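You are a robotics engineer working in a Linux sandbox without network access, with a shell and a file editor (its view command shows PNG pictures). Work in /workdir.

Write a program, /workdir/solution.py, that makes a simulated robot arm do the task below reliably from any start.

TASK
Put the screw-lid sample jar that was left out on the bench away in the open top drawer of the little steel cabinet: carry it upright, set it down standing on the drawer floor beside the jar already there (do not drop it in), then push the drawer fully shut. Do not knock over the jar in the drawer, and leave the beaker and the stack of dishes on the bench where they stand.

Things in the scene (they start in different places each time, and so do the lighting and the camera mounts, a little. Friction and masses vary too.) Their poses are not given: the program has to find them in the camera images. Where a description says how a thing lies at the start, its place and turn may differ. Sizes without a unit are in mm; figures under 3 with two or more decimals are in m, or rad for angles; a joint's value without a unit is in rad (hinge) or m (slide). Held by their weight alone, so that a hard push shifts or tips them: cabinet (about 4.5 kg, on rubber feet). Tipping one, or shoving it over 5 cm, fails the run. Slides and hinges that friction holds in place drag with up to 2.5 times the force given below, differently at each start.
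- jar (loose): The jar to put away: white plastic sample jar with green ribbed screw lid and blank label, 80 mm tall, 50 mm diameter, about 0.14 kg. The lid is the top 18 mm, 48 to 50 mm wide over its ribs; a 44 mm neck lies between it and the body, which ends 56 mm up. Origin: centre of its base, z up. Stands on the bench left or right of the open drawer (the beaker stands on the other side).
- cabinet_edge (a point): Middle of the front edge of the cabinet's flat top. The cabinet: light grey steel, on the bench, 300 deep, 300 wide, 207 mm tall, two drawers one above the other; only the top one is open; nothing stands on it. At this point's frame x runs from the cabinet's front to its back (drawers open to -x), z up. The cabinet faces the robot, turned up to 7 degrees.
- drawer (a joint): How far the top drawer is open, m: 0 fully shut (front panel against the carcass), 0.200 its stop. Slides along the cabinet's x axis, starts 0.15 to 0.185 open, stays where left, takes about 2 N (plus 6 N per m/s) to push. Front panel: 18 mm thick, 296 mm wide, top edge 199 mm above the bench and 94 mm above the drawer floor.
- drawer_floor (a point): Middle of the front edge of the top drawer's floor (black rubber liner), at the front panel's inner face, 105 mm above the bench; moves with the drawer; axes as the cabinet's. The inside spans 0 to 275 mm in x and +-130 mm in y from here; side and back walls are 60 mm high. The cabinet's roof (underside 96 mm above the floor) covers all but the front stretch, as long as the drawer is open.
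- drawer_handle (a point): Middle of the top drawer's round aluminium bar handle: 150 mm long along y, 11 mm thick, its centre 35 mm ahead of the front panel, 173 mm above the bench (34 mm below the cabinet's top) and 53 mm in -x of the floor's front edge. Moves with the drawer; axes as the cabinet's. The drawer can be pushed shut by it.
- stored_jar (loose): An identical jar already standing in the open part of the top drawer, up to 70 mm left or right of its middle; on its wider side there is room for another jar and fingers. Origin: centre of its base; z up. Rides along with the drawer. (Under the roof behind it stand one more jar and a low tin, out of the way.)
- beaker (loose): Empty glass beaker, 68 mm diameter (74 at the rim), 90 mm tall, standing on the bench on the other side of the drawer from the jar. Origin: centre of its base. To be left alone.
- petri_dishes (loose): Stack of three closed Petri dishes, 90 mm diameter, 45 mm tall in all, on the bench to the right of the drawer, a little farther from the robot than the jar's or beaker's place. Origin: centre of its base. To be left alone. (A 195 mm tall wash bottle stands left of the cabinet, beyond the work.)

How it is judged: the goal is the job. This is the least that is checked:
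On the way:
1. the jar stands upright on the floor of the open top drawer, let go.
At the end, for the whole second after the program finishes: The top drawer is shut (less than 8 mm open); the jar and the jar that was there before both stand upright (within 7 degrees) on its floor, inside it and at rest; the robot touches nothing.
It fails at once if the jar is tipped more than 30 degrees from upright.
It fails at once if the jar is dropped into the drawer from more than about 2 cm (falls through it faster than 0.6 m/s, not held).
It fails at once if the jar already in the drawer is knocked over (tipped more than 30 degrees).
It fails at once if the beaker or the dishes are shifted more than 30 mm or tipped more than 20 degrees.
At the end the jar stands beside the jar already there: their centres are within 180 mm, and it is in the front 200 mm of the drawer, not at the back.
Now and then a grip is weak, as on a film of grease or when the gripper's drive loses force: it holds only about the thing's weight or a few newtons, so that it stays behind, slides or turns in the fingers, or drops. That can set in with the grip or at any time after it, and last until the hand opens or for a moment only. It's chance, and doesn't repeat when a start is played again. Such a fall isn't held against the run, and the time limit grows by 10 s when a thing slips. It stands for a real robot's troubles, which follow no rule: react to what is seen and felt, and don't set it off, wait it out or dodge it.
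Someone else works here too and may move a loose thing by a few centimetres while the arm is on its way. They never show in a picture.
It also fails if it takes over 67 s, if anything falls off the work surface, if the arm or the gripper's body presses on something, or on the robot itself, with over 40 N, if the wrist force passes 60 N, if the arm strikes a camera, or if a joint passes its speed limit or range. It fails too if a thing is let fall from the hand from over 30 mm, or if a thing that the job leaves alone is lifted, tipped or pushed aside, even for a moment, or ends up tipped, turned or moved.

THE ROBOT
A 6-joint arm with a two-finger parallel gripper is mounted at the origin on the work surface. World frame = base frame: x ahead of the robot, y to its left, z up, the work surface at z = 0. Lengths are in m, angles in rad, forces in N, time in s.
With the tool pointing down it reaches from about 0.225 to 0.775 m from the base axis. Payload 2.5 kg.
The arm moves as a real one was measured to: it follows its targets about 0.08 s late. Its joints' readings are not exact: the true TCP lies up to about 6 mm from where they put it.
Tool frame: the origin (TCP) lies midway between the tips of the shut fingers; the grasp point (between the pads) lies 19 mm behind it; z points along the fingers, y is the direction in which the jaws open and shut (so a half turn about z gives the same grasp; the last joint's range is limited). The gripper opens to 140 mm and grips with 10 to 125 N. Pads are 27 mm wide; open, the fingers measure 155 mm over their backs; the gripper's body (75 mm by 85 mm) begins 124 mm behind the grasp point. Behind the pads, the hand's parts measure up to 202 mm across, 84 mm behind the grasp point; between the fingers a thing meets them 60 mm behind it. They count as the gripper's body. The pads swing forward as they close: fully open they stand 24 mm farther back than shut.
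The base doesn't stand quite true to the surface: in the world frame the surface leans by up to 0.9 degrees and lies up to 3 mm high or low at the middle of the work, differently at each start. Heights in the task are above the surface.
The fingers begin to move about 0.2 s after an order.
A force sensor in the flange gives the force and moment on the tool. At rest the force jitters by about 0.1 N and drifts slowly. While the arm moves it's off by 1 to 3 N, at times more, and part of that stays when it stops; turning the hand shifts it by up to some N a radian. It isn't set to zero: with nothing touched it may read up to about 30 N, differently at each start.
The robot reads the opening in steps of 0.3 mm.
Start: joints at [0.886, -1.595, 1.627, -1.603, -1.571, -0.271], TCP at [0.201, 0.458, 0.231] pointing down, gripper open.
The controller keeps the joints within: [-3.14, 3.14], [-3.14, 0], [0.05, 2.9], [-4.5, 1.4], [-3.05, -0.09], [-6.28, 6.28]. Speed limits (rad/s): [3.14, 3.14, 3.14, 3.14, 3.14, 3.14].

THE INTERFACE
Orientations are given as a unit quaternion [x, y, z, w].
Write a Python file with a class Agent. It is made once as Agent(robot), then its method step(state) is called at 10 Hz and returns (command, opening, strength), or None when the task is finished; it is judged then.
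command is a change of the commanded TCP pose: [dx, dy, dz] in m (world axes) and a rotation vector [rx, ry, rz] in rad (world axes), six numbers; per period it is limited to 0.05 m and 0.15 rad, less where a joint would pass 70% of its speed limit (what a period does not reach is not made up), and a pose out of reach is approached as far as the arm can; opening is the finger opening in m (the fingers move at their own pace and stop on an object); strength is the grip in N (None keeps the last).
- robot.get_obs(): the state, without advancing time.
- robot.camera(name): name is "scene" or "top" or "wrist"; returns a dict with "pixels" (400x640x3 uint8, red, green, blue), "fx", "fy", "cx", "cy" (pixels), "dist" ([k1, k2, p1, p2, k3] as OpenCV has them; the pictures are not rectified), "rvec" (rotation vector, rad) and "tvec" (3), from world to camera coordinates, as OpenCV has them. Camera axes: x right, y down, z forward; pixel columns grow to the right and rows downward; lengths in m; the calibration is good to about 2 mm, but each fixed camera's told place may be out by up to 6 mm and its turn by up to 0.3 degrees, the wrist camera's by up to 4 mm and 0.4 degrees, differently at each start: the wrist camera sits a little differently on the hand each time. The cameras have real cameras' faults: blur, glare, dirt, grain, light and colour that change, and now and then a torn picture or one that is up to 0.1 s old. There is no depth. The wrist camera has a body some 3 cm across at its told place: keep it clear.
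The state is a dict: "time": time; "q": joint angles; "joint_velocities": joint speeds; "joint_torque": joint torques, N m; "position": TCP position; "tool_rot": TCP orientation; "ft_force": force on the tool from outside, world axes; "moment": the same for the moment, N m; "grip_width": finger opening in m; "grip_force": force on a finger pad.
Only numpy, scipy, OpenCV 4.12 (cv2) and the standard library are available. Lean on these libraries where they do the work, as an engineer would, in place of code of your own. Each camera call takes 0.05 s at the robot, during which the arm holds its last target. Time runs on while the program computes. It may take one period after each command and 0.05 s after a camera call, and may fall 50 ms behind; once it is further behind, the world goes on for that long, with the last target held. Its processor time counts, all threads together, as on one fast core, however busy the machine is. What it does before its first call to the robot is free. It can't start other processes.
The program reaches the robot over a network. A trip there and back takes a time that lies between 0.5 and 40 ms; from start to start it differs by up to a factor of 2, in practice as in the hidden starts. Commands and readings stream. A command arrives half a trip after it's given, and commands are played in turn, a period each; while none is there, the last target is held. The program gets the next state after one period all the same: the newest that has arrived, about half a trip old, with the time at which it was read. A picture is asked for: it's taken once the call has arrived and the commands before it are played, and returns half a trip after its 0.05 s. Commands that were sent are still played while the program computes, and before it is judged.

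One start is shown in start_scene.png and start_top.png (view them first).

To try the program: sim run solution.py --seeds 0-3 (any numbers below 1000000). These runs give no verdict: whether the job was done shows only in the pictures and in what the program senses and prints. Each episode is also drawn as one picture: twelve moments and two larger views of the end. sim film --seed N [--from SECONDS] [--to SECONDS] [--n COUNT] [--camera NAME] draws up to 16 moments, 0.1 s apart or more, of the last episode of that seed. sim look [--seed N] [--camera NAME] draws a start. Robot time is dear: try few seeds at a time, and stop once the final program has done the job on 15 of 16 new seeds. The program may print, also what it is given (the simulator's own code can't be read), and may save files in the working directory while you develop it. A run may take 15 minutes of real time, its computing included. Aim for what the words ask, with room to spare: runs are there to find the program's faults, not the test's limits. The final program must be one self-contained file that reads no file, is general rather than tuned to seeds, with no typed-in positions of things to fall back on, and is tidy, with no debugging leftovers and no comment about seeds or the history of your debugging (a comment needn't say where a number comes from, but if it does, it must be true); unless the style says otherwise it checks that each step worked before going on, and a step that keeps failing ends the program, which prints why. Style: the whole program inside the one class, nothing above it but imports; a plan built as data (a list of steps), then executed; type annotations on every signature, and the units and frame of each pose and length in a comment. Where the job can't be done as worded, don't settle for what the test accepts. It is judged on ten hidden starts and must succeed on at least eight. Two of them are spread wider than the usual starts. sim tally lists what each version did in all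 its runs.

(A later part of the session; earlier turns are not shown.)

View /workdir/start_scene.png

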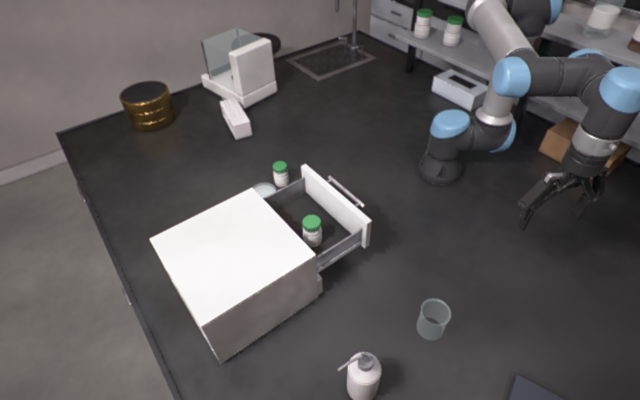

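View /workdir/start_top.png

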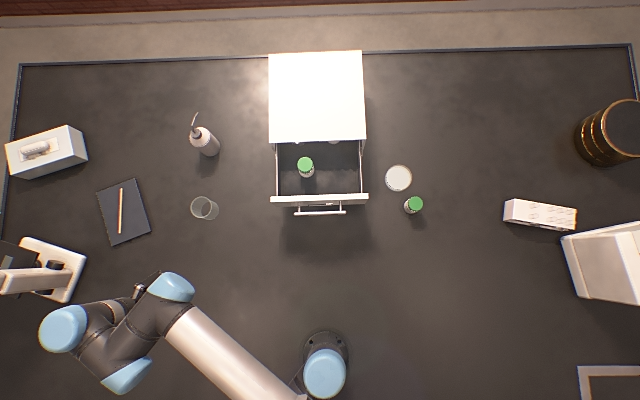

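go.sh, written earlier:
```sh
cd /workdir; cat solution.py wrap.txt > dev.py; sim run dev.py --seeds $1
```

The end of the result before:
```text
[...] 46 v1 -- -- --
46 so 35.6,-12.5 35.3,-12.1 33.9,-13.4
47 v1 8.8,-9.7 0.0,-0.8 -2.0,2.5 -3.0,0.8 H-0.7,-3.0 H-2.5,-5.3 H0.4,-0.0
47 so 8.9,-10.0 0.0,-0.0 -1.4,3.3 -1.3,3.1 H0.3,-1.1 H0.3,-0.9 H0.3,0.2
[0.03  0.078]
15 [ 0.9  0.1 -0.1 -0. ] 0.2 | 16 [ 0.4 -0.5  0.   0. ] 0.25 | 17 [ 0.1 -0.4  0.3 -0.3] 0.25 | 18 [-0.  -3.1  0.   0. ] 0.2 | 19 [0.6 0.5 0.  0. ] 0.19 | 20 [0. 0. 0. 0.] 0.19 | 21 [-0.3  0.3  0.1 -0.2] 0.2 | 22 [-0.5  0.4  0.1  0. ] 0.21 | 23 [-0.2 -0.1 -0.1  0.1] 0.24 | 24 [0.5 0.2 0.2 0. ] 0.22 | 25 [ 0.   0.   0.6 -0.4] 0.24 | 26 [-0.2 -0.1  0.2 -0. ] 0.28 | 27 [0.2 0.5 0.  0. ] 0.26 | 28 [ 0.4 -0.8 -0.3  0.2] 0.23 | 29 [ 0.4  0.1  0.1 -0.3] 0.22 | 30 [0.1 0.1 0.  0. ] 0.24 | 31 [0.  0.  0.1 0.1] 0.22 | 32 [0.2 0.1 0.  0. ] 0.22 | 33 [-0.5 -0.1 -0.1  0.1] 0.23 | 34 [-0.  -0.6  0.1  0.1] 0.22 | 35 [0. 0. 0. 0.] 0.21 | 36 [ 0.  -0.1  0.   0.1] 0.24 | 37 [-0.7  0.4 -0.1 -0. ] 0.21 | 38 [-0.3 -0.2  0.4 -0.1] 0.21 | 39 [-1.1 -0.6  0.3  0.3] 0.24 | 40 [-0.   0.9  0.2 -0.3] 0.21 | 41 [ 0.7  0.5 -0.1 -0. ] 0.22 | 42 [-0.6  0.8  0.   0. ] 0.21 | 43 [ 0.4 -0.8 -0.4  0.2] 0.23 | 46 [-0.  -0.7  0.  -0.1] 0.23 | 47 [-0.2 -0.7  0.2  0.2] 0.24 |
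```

```bash
cd /workdir; sim run solution.py --seeds 207; sim run solution.py --seeds 200; cp solution.py inj.py; cat >> inj.py <<'E'
_B=Agent
class Agent(_B):
    def __init__(s,r):
        super().__init__(r); s.failures['grasp']=1
E
sim run inj.py --seeds 114
```

```text
seed 207: ran (37.58 s, 0.12 s of it while the program computed)
  peaks (forces smoothed over 0.04 s; joint_speed as a share of its limit): {'wrist_N': 14.55, 'joint_speed': 0.25}; upsets: ['jar was moved 16 mm at 1.4 s']
  printed:
    12.5 s: 'lift' failed: the grip did not hold
    36.0 s: the jar is put away and the drawer is shut.
seed 207 drawn, picture: /workdir/pics/film_64_207.png
1 run
seed 200: ran (30.48 s, 0.17 s of it while the program computed)
  peaks (forces smoothed over 0.04 s; joint_speed as a share of its limit): {'wrist_N': 14.34, 'joint_speed': 0.25}
  printed:
    28.9 s: the jar is put away and the drawer is shut.
seed 200 drawn, picture: /workdir/pics/film_65_200.png
1 run
seed 114: ran (31.67 s, 0.13 s of it while the program computed)
  peaks (forces smoothed over 0.04 s; joint_speed as a share of its limit): {'wrist_N': 15.29, 'joint_speed': 0.25}
  printed:
    30.2 s: the jar is put away and the drawer is shut.
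seed 114 drawn, picture: /workdir/pics/film_66_114.png
1 run
```

```bash
cd /workdir; sim film --seed 207 --from 8 --to 12.5 --n 12 --camera wrist; sim run solution.py --seeds 300-307
```

View /workdir/pics/film_66_114.png

```text
picture: /workdir/pics/part_1_207.png
seed 300: ran (32.37 s, 0.11 s of it while the program computed)
  peaks (forces smoothed over 0.04 s; joint_speed as a share of its limit): {'wrist_N': 15.06, 'joint_speed': 0.24}; upsets: ['jar was moved 15 mm at 7.0 s']
  printed:
    30.8 s: the jar is put away and the drawer is shut.
seed 301: ran (32.55 s, 0.12 s of it while the program computed)
  peaks (forces smoothed over 0.04 s; joint_speed as a share of its limit): {'wrist_N': 12.35, 'joint_speed': 0.26}; upsets: ['jar was moved 23 mm at 6.5 s']
  printed:
    31.0 s: the jar is put away and the drawer is shut.
seed 302: ran (30.42 s, 0.15 s of it while the program computed)
  peaks (forces smoothed over 0.04 s; joint_speed as a share of its limit): {'wrist_N': 13.63, 'joint_speed': 0.27}; upsets: ['jar was moved 35 mm at 5.8 s']
  printed:
    28.9 s: the jar is put away and the drawer is shut.
seed 303: ran (38.42 s, 0.16 s of it while the program computed)
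  peaks (forces smoothed over 0.04 s; joint_speed as a share of its limit): {'wrist_N': 11.44, 'joint_speed': 0.27}
  printed:
    13.1 s: 'lift' failed: the grip did not hold
    36.9 s: the jar is put away and the drawer is shut.
seed 304: ran (30.3 s, 0.1 s of it while the program computed)
  peaks (forces smoothed over 0.04 s; joint_speed as a share of its limit): {'wrist_N': 13.75, 'joint_speed': 0.26}
  printed:
    28.8 s: the jar is put away and the drawer is shut.
seed 305: ran (29.24 s, 0.12 s of it while the program computed)
  peaks (forces smoothed over 0.04 s; joint_speed as a share of its limit): {'wrist_N': 15.83, 'joint_speed': 0.49}; upsets: ['jar was moved 32 mm at 5.3 s']
  printed:
    27.7 s: the jar is put away and the drawer is shut.
seed 306: ran (29.96 s, 0.12 s of it while the program computed)
  peaks (forces smoothed over 0.04 s; joint_speed as a share of its limit): {'wrist_N': 14.22, 'joint_speed': 0.27}; upsets: ['jar was moved 31 mm at 5.3 s']
  printed:
    28.4 s: the jar is put away and the drawer is shut.
seed 307: ran (29.57 s, 0.13 s of it while the program computed)
  peaks (forces smoothed over 0.04 s; joint_speed as a share of its limit): {'wrist_N': 12.65, 'joint_speed': 0.28}
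  printed:
    28.1 s: the jar is put away and the drawer is shut.
seed 300 drawn, picture: /workdir/pics/film_74_300.png
seed 301 drawn, picture: /workdir/pics/film_74_301.png
seed 302 drawn, picture: /workdir/pics/film_74_302.png
seed 303 drawn, picture: /workdir/pics/film_74_303.png
seed 304 drawn, picture: /workdir/pics/film_74_304.png
seed 305 drawn, picture: /workdir/pics/film_74_305.png
seed 306 drawn, picture: /workdir/pics/film_74_306.png
seed 307 drawn, picture: /workdir/pics/film_74_307.png
8 run
```

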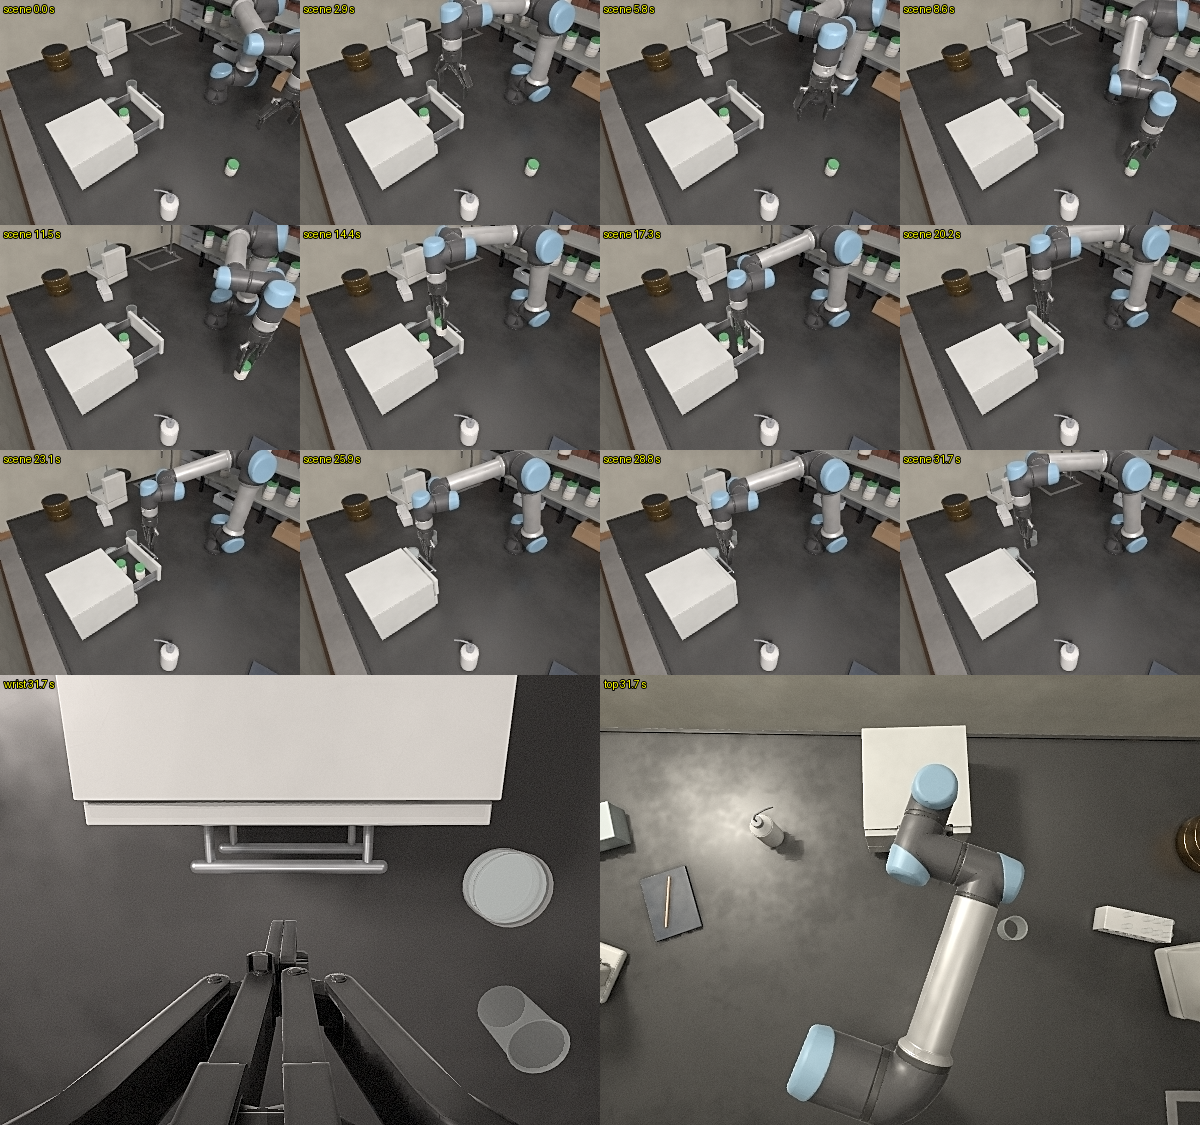

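```bash
cd /workdir; sim run solution.py --seeds 308-315 | grep -v drawn; sim tally | tail -4; python3 - <<'E'
import cv2,glob,numpy as np
T=[]
for s in range(300,316):
    im=cv2.imread(glob.glob(f'pics/film_*_{s}.png')[0])
    k=(8,9) if s!=303 else (8,9)
    t=[cv2.resize(im[450+50:450+210,300*j+30:300*j+230],(300,240),interpolation=cv2.INTER_CUBIC) for j in (0,)]
    t.insert(0,cv2.resize(im[225+50:225+210,930:1130],(300,240),interpolation=cv2.INTER_CUBIC))
    t.append(cv2.resize(im[675:1125,:600],(320,240),interpolation=cv2.INTER_AREA))
    t=np.hstack(t); cv2.putText(t,str(s),(5,230),0,.7,(0,255,255),2); T.append(t)
cv2.imwrite('a.png',np.vstack([np.hstack(T[k:k+2]) for k in range(0,16,2)]))
E
```

View /workdir/a.png

View /workdir/pics/part_1_207.png

```text
seed 308: ran (38.07 s, 0.12 s of it while the program computed)
  peaks (forces smoothed over 0.04 s; joint_speed as a share of its limit): {'wrist_N': 17.51, 'joint_speed': 0.26}; upsets: ['jar was moved 21 mm at 7.0 s']
  printed:
    13.6 s: 'lift' failed: the grip did not hold
    36.5 s: the jar is put away and the drawer is shut.
seed 309: ran (29.71 s, 0.1 s of it while the program computed)
  peaks (forces smoothed over 0.04 s; joint_speed as a share of its limit): {'wrist_N': 12.17, 'joint_speed': 0.25}
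  printed:
    28.2 s: the jar is put away and the drawer is shut.
seed 310: ran (36.62 s, 0.13 s of it while the program computed)
  peaks (forces smoothed over 0.04 s; joint_speed as a share of its limit): {'wrist_N': 17.16, 'joint_speed': 0.26}
  printed:
    10.7 s: 'lift' failed: the grip did not hold
    35.1 s: the jar is put away and the drawer is shut.
seed 311: ran (31.3 s, 0.12 s of it while the program computed)
  peaks (forces smoothed over 0.04 s; joint_speed as a share of its limit): {'wrist_N': 15.49, 'joint_speed': 0.27}
  printed:
    29.7 s: the jar is put away and the drawer is shut.
seed 312: ran (30.72 s, 0.12 s of it while the program computed)
  peaks (forces smoothed over 0.04 s; joint_speed as a share of its limit): {'wrist_N': 16.2, 'joint_speed': 0.25}; upsets: ['jar was moved 31 mm at 6.1 s']
  printed:
    29.2 s: the jar is put away and the drawer is shut.
seed 313: ran (30.11 s, 0.11 s of it while the program computed)
  peaks (forces smoothed over 0.04 s; joint_speed as a share of its limit): {'wrist_N': 15.46, 'joint_speed': 0.4}; upsets: ['jar was moved 16 mm at 5.6 s']
  printed:
    28.6 s: the jar is put away and the drawer is shut.
seed 314: ran (37.46 s, 0.15 s of it while the program computed)
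  peaks (forces smoothed over 0.04 s; joint_speed as a share of its limit): {'wrist_N': 18.05, 'joint_speed': 0.25}; upsets: ['jar was moved 18 mm at 6.6 s']
  printed:
    13.0 s: 'lift' failed: the grip did not hold
    35.9 s: the jar is put away and the drawer is shut.
seed 315: ran (31.61 s, 0.14 s of it while the program computed)
  peaks (forces smoothed over 0.04 s; joint_speed as a share of its limit): {'wrist_N': 16.69, 'joint_speed': 0.25}
  printed:
    30.0 s: the jar is put away and the drawer is shut.
8 run
version 13, solution.py: 8 runs, on seeds 200-207; peak wrist force 17 N, highest fall 0 mm, largest shift of a thing to be left alone 181 mm
version 14, dev.py: 2 runs, on seeds 200,207; peak wrist force 6 N, highest fall 0 mm, largest shift of a thing to be left alone 0 mm
version 15, solution.py as it stands: 18 runs, on seeds 200,207,300-315; peak wrist force 18 N, highest fall 0 mm, largest shift of a thing to be left alone 185 mm
version 16, inj.py: 1 runs, on seeds 114; peak wrist force 15 N, highest fall 0 mm, largest shift of a thing to be left alone 171 mm
```

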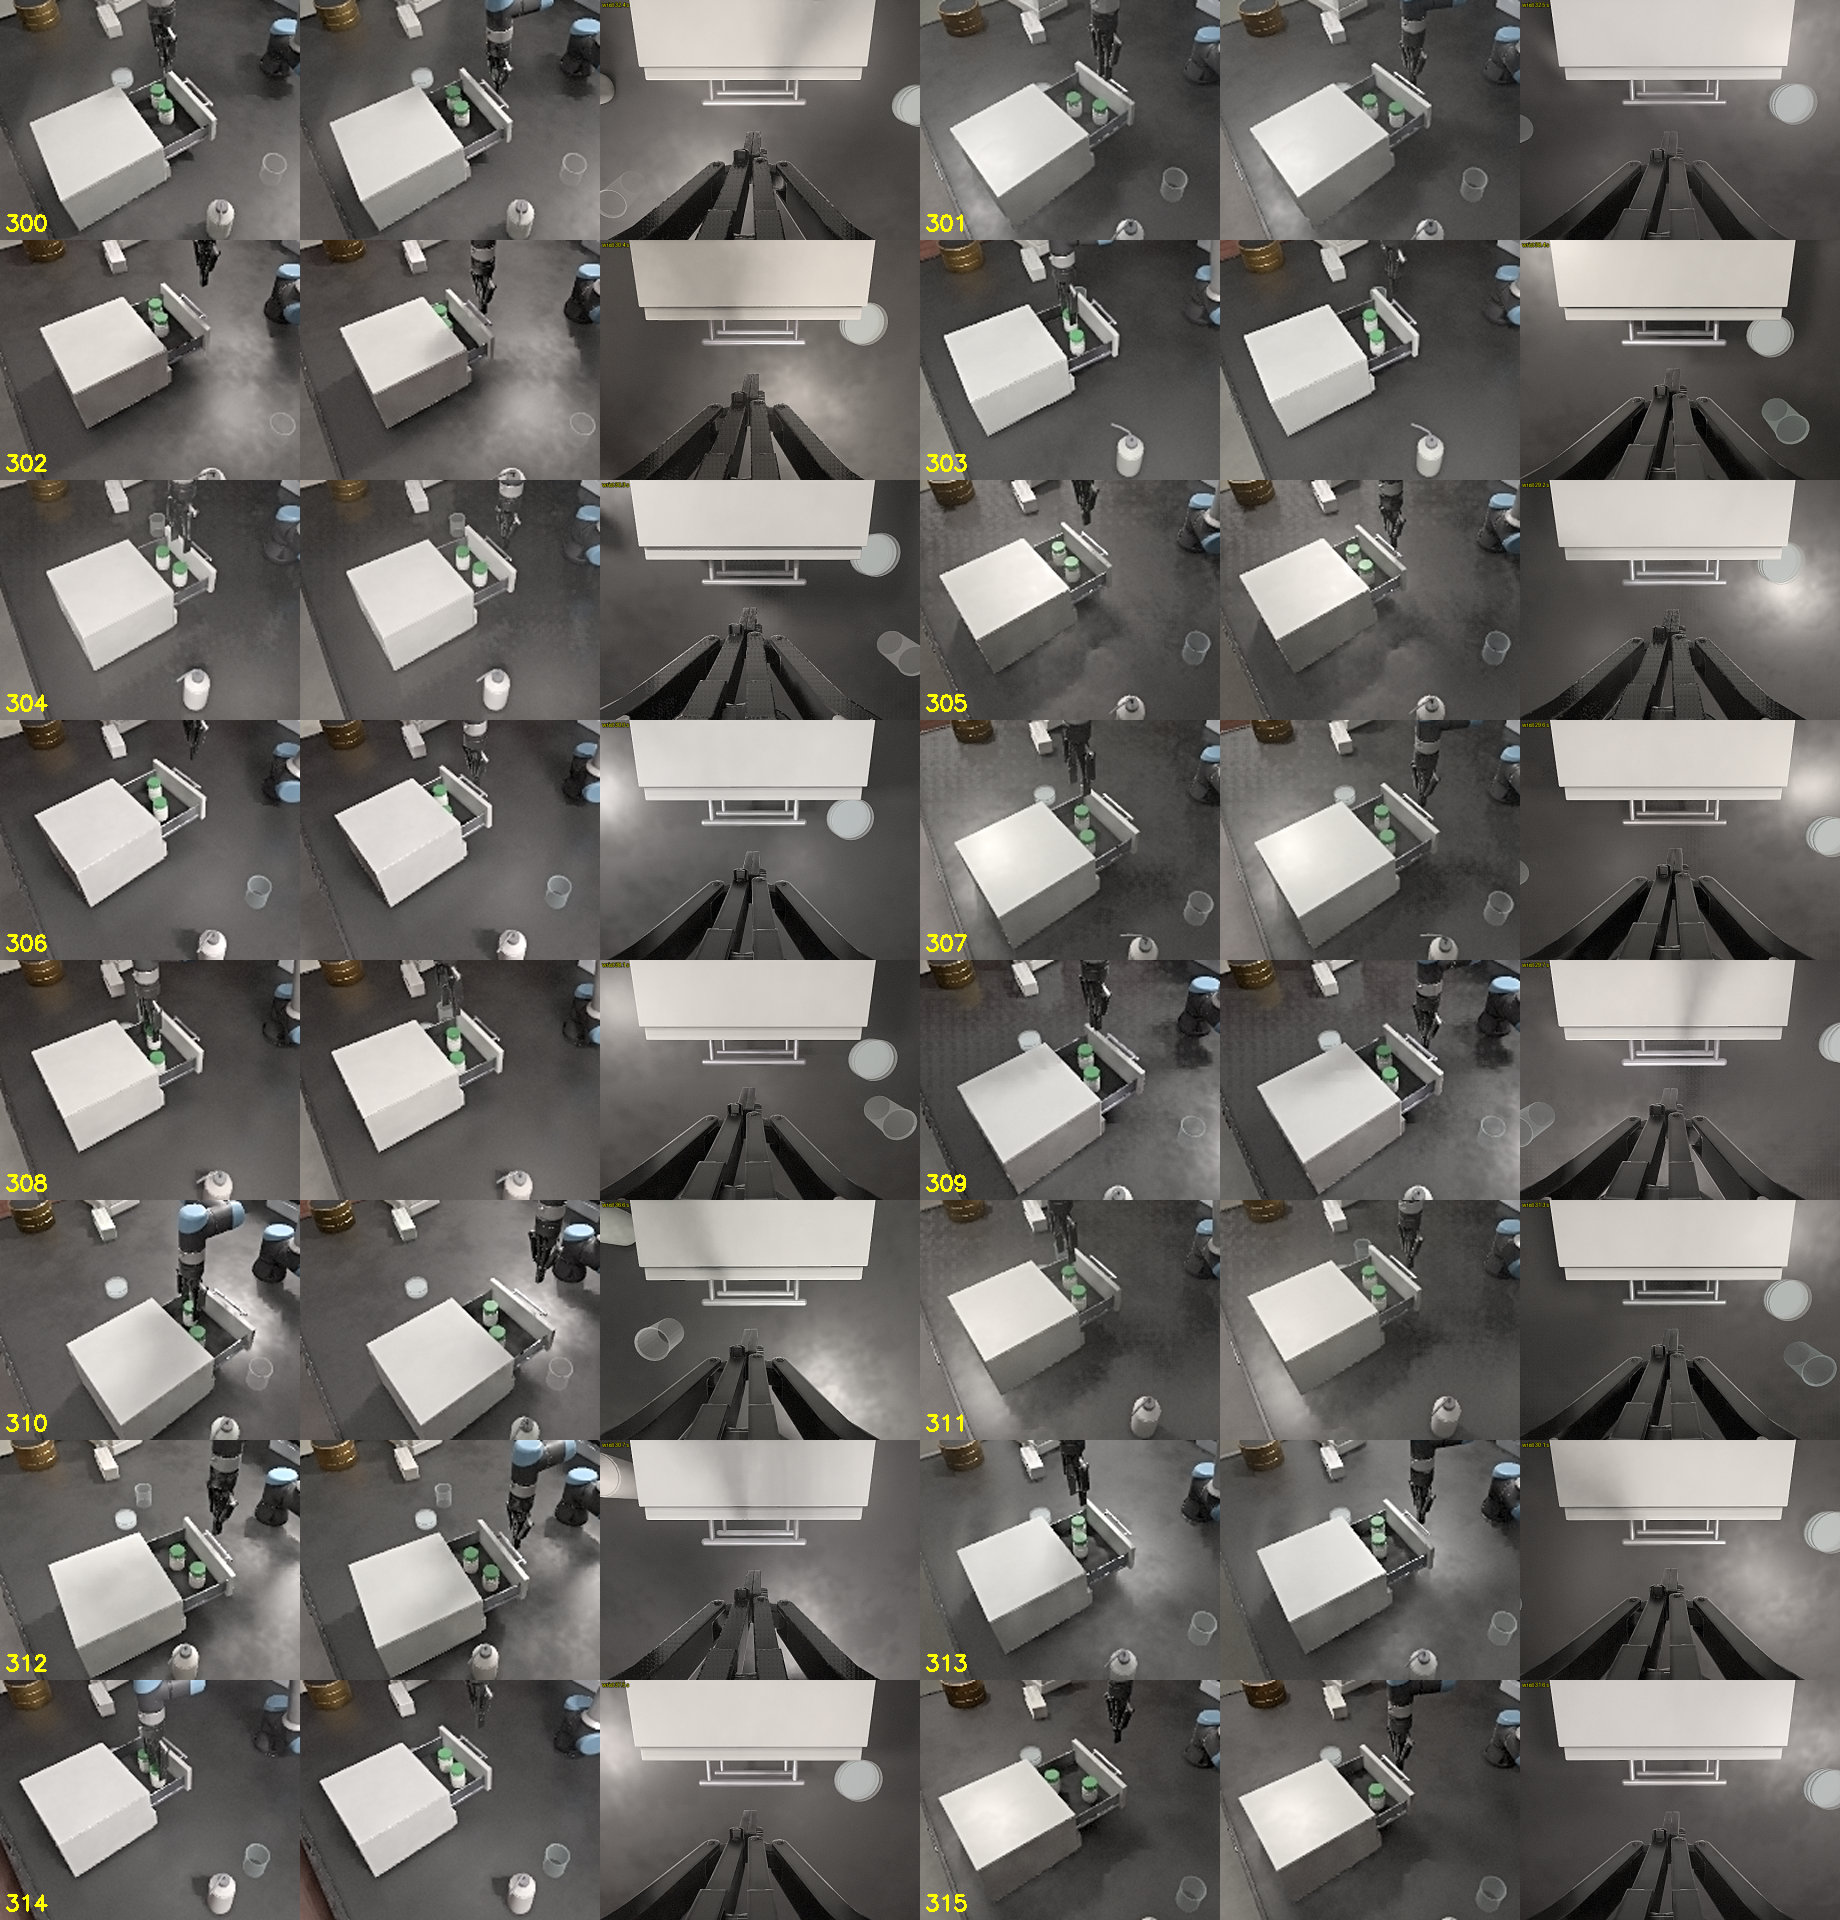

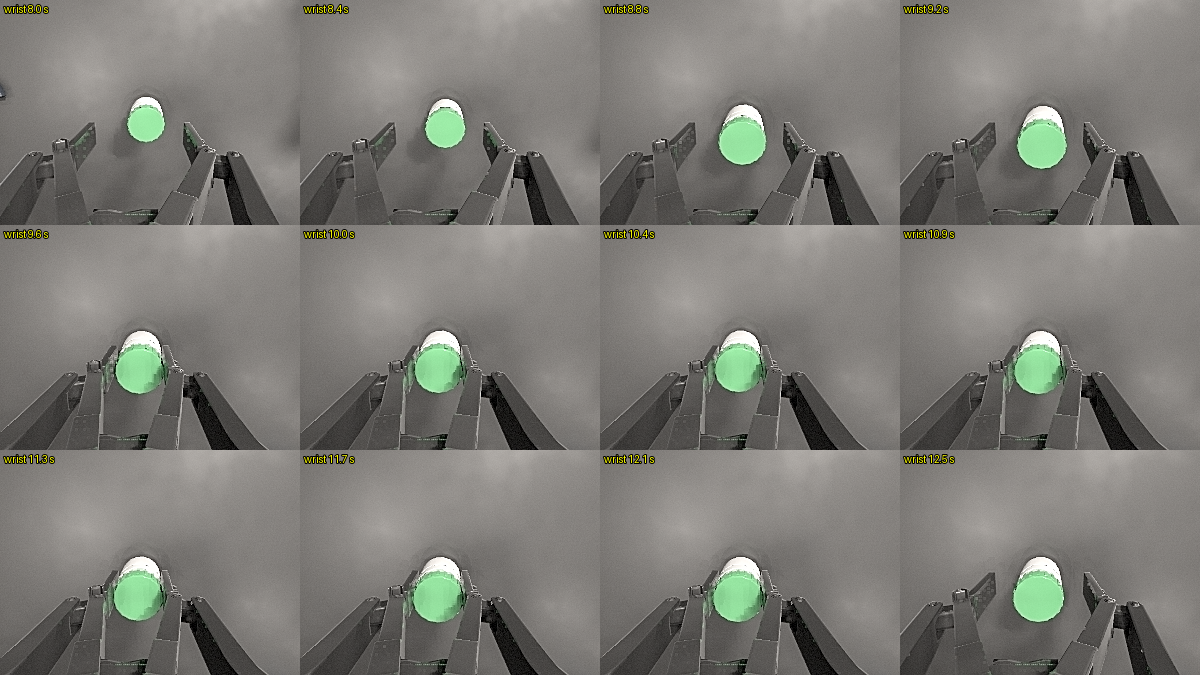

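```bash
cd /workdir; rm -rf d __pycache__ cap.py v.py p.py z*.py ed.py off.py tr.py sheet.py per.py inj.* dev.py old.py v1.py noted.py wrap.txt go.sh o.txt a.png b.png c.png; grep -n "note\|lambda\|seed\|open(" solution.py; wc -l solution.py; ls; sim tally | grep stands
```

```text
655 solution.py
pics
solution.py
start_scene.png
start_top.png
version 15, solution.py as it stands: 18 runs, on seeds 200,207,300-315; peak wrist force 18 N, highest fall 0 mm, largest shift of a thing to be left alone 185 mm
```

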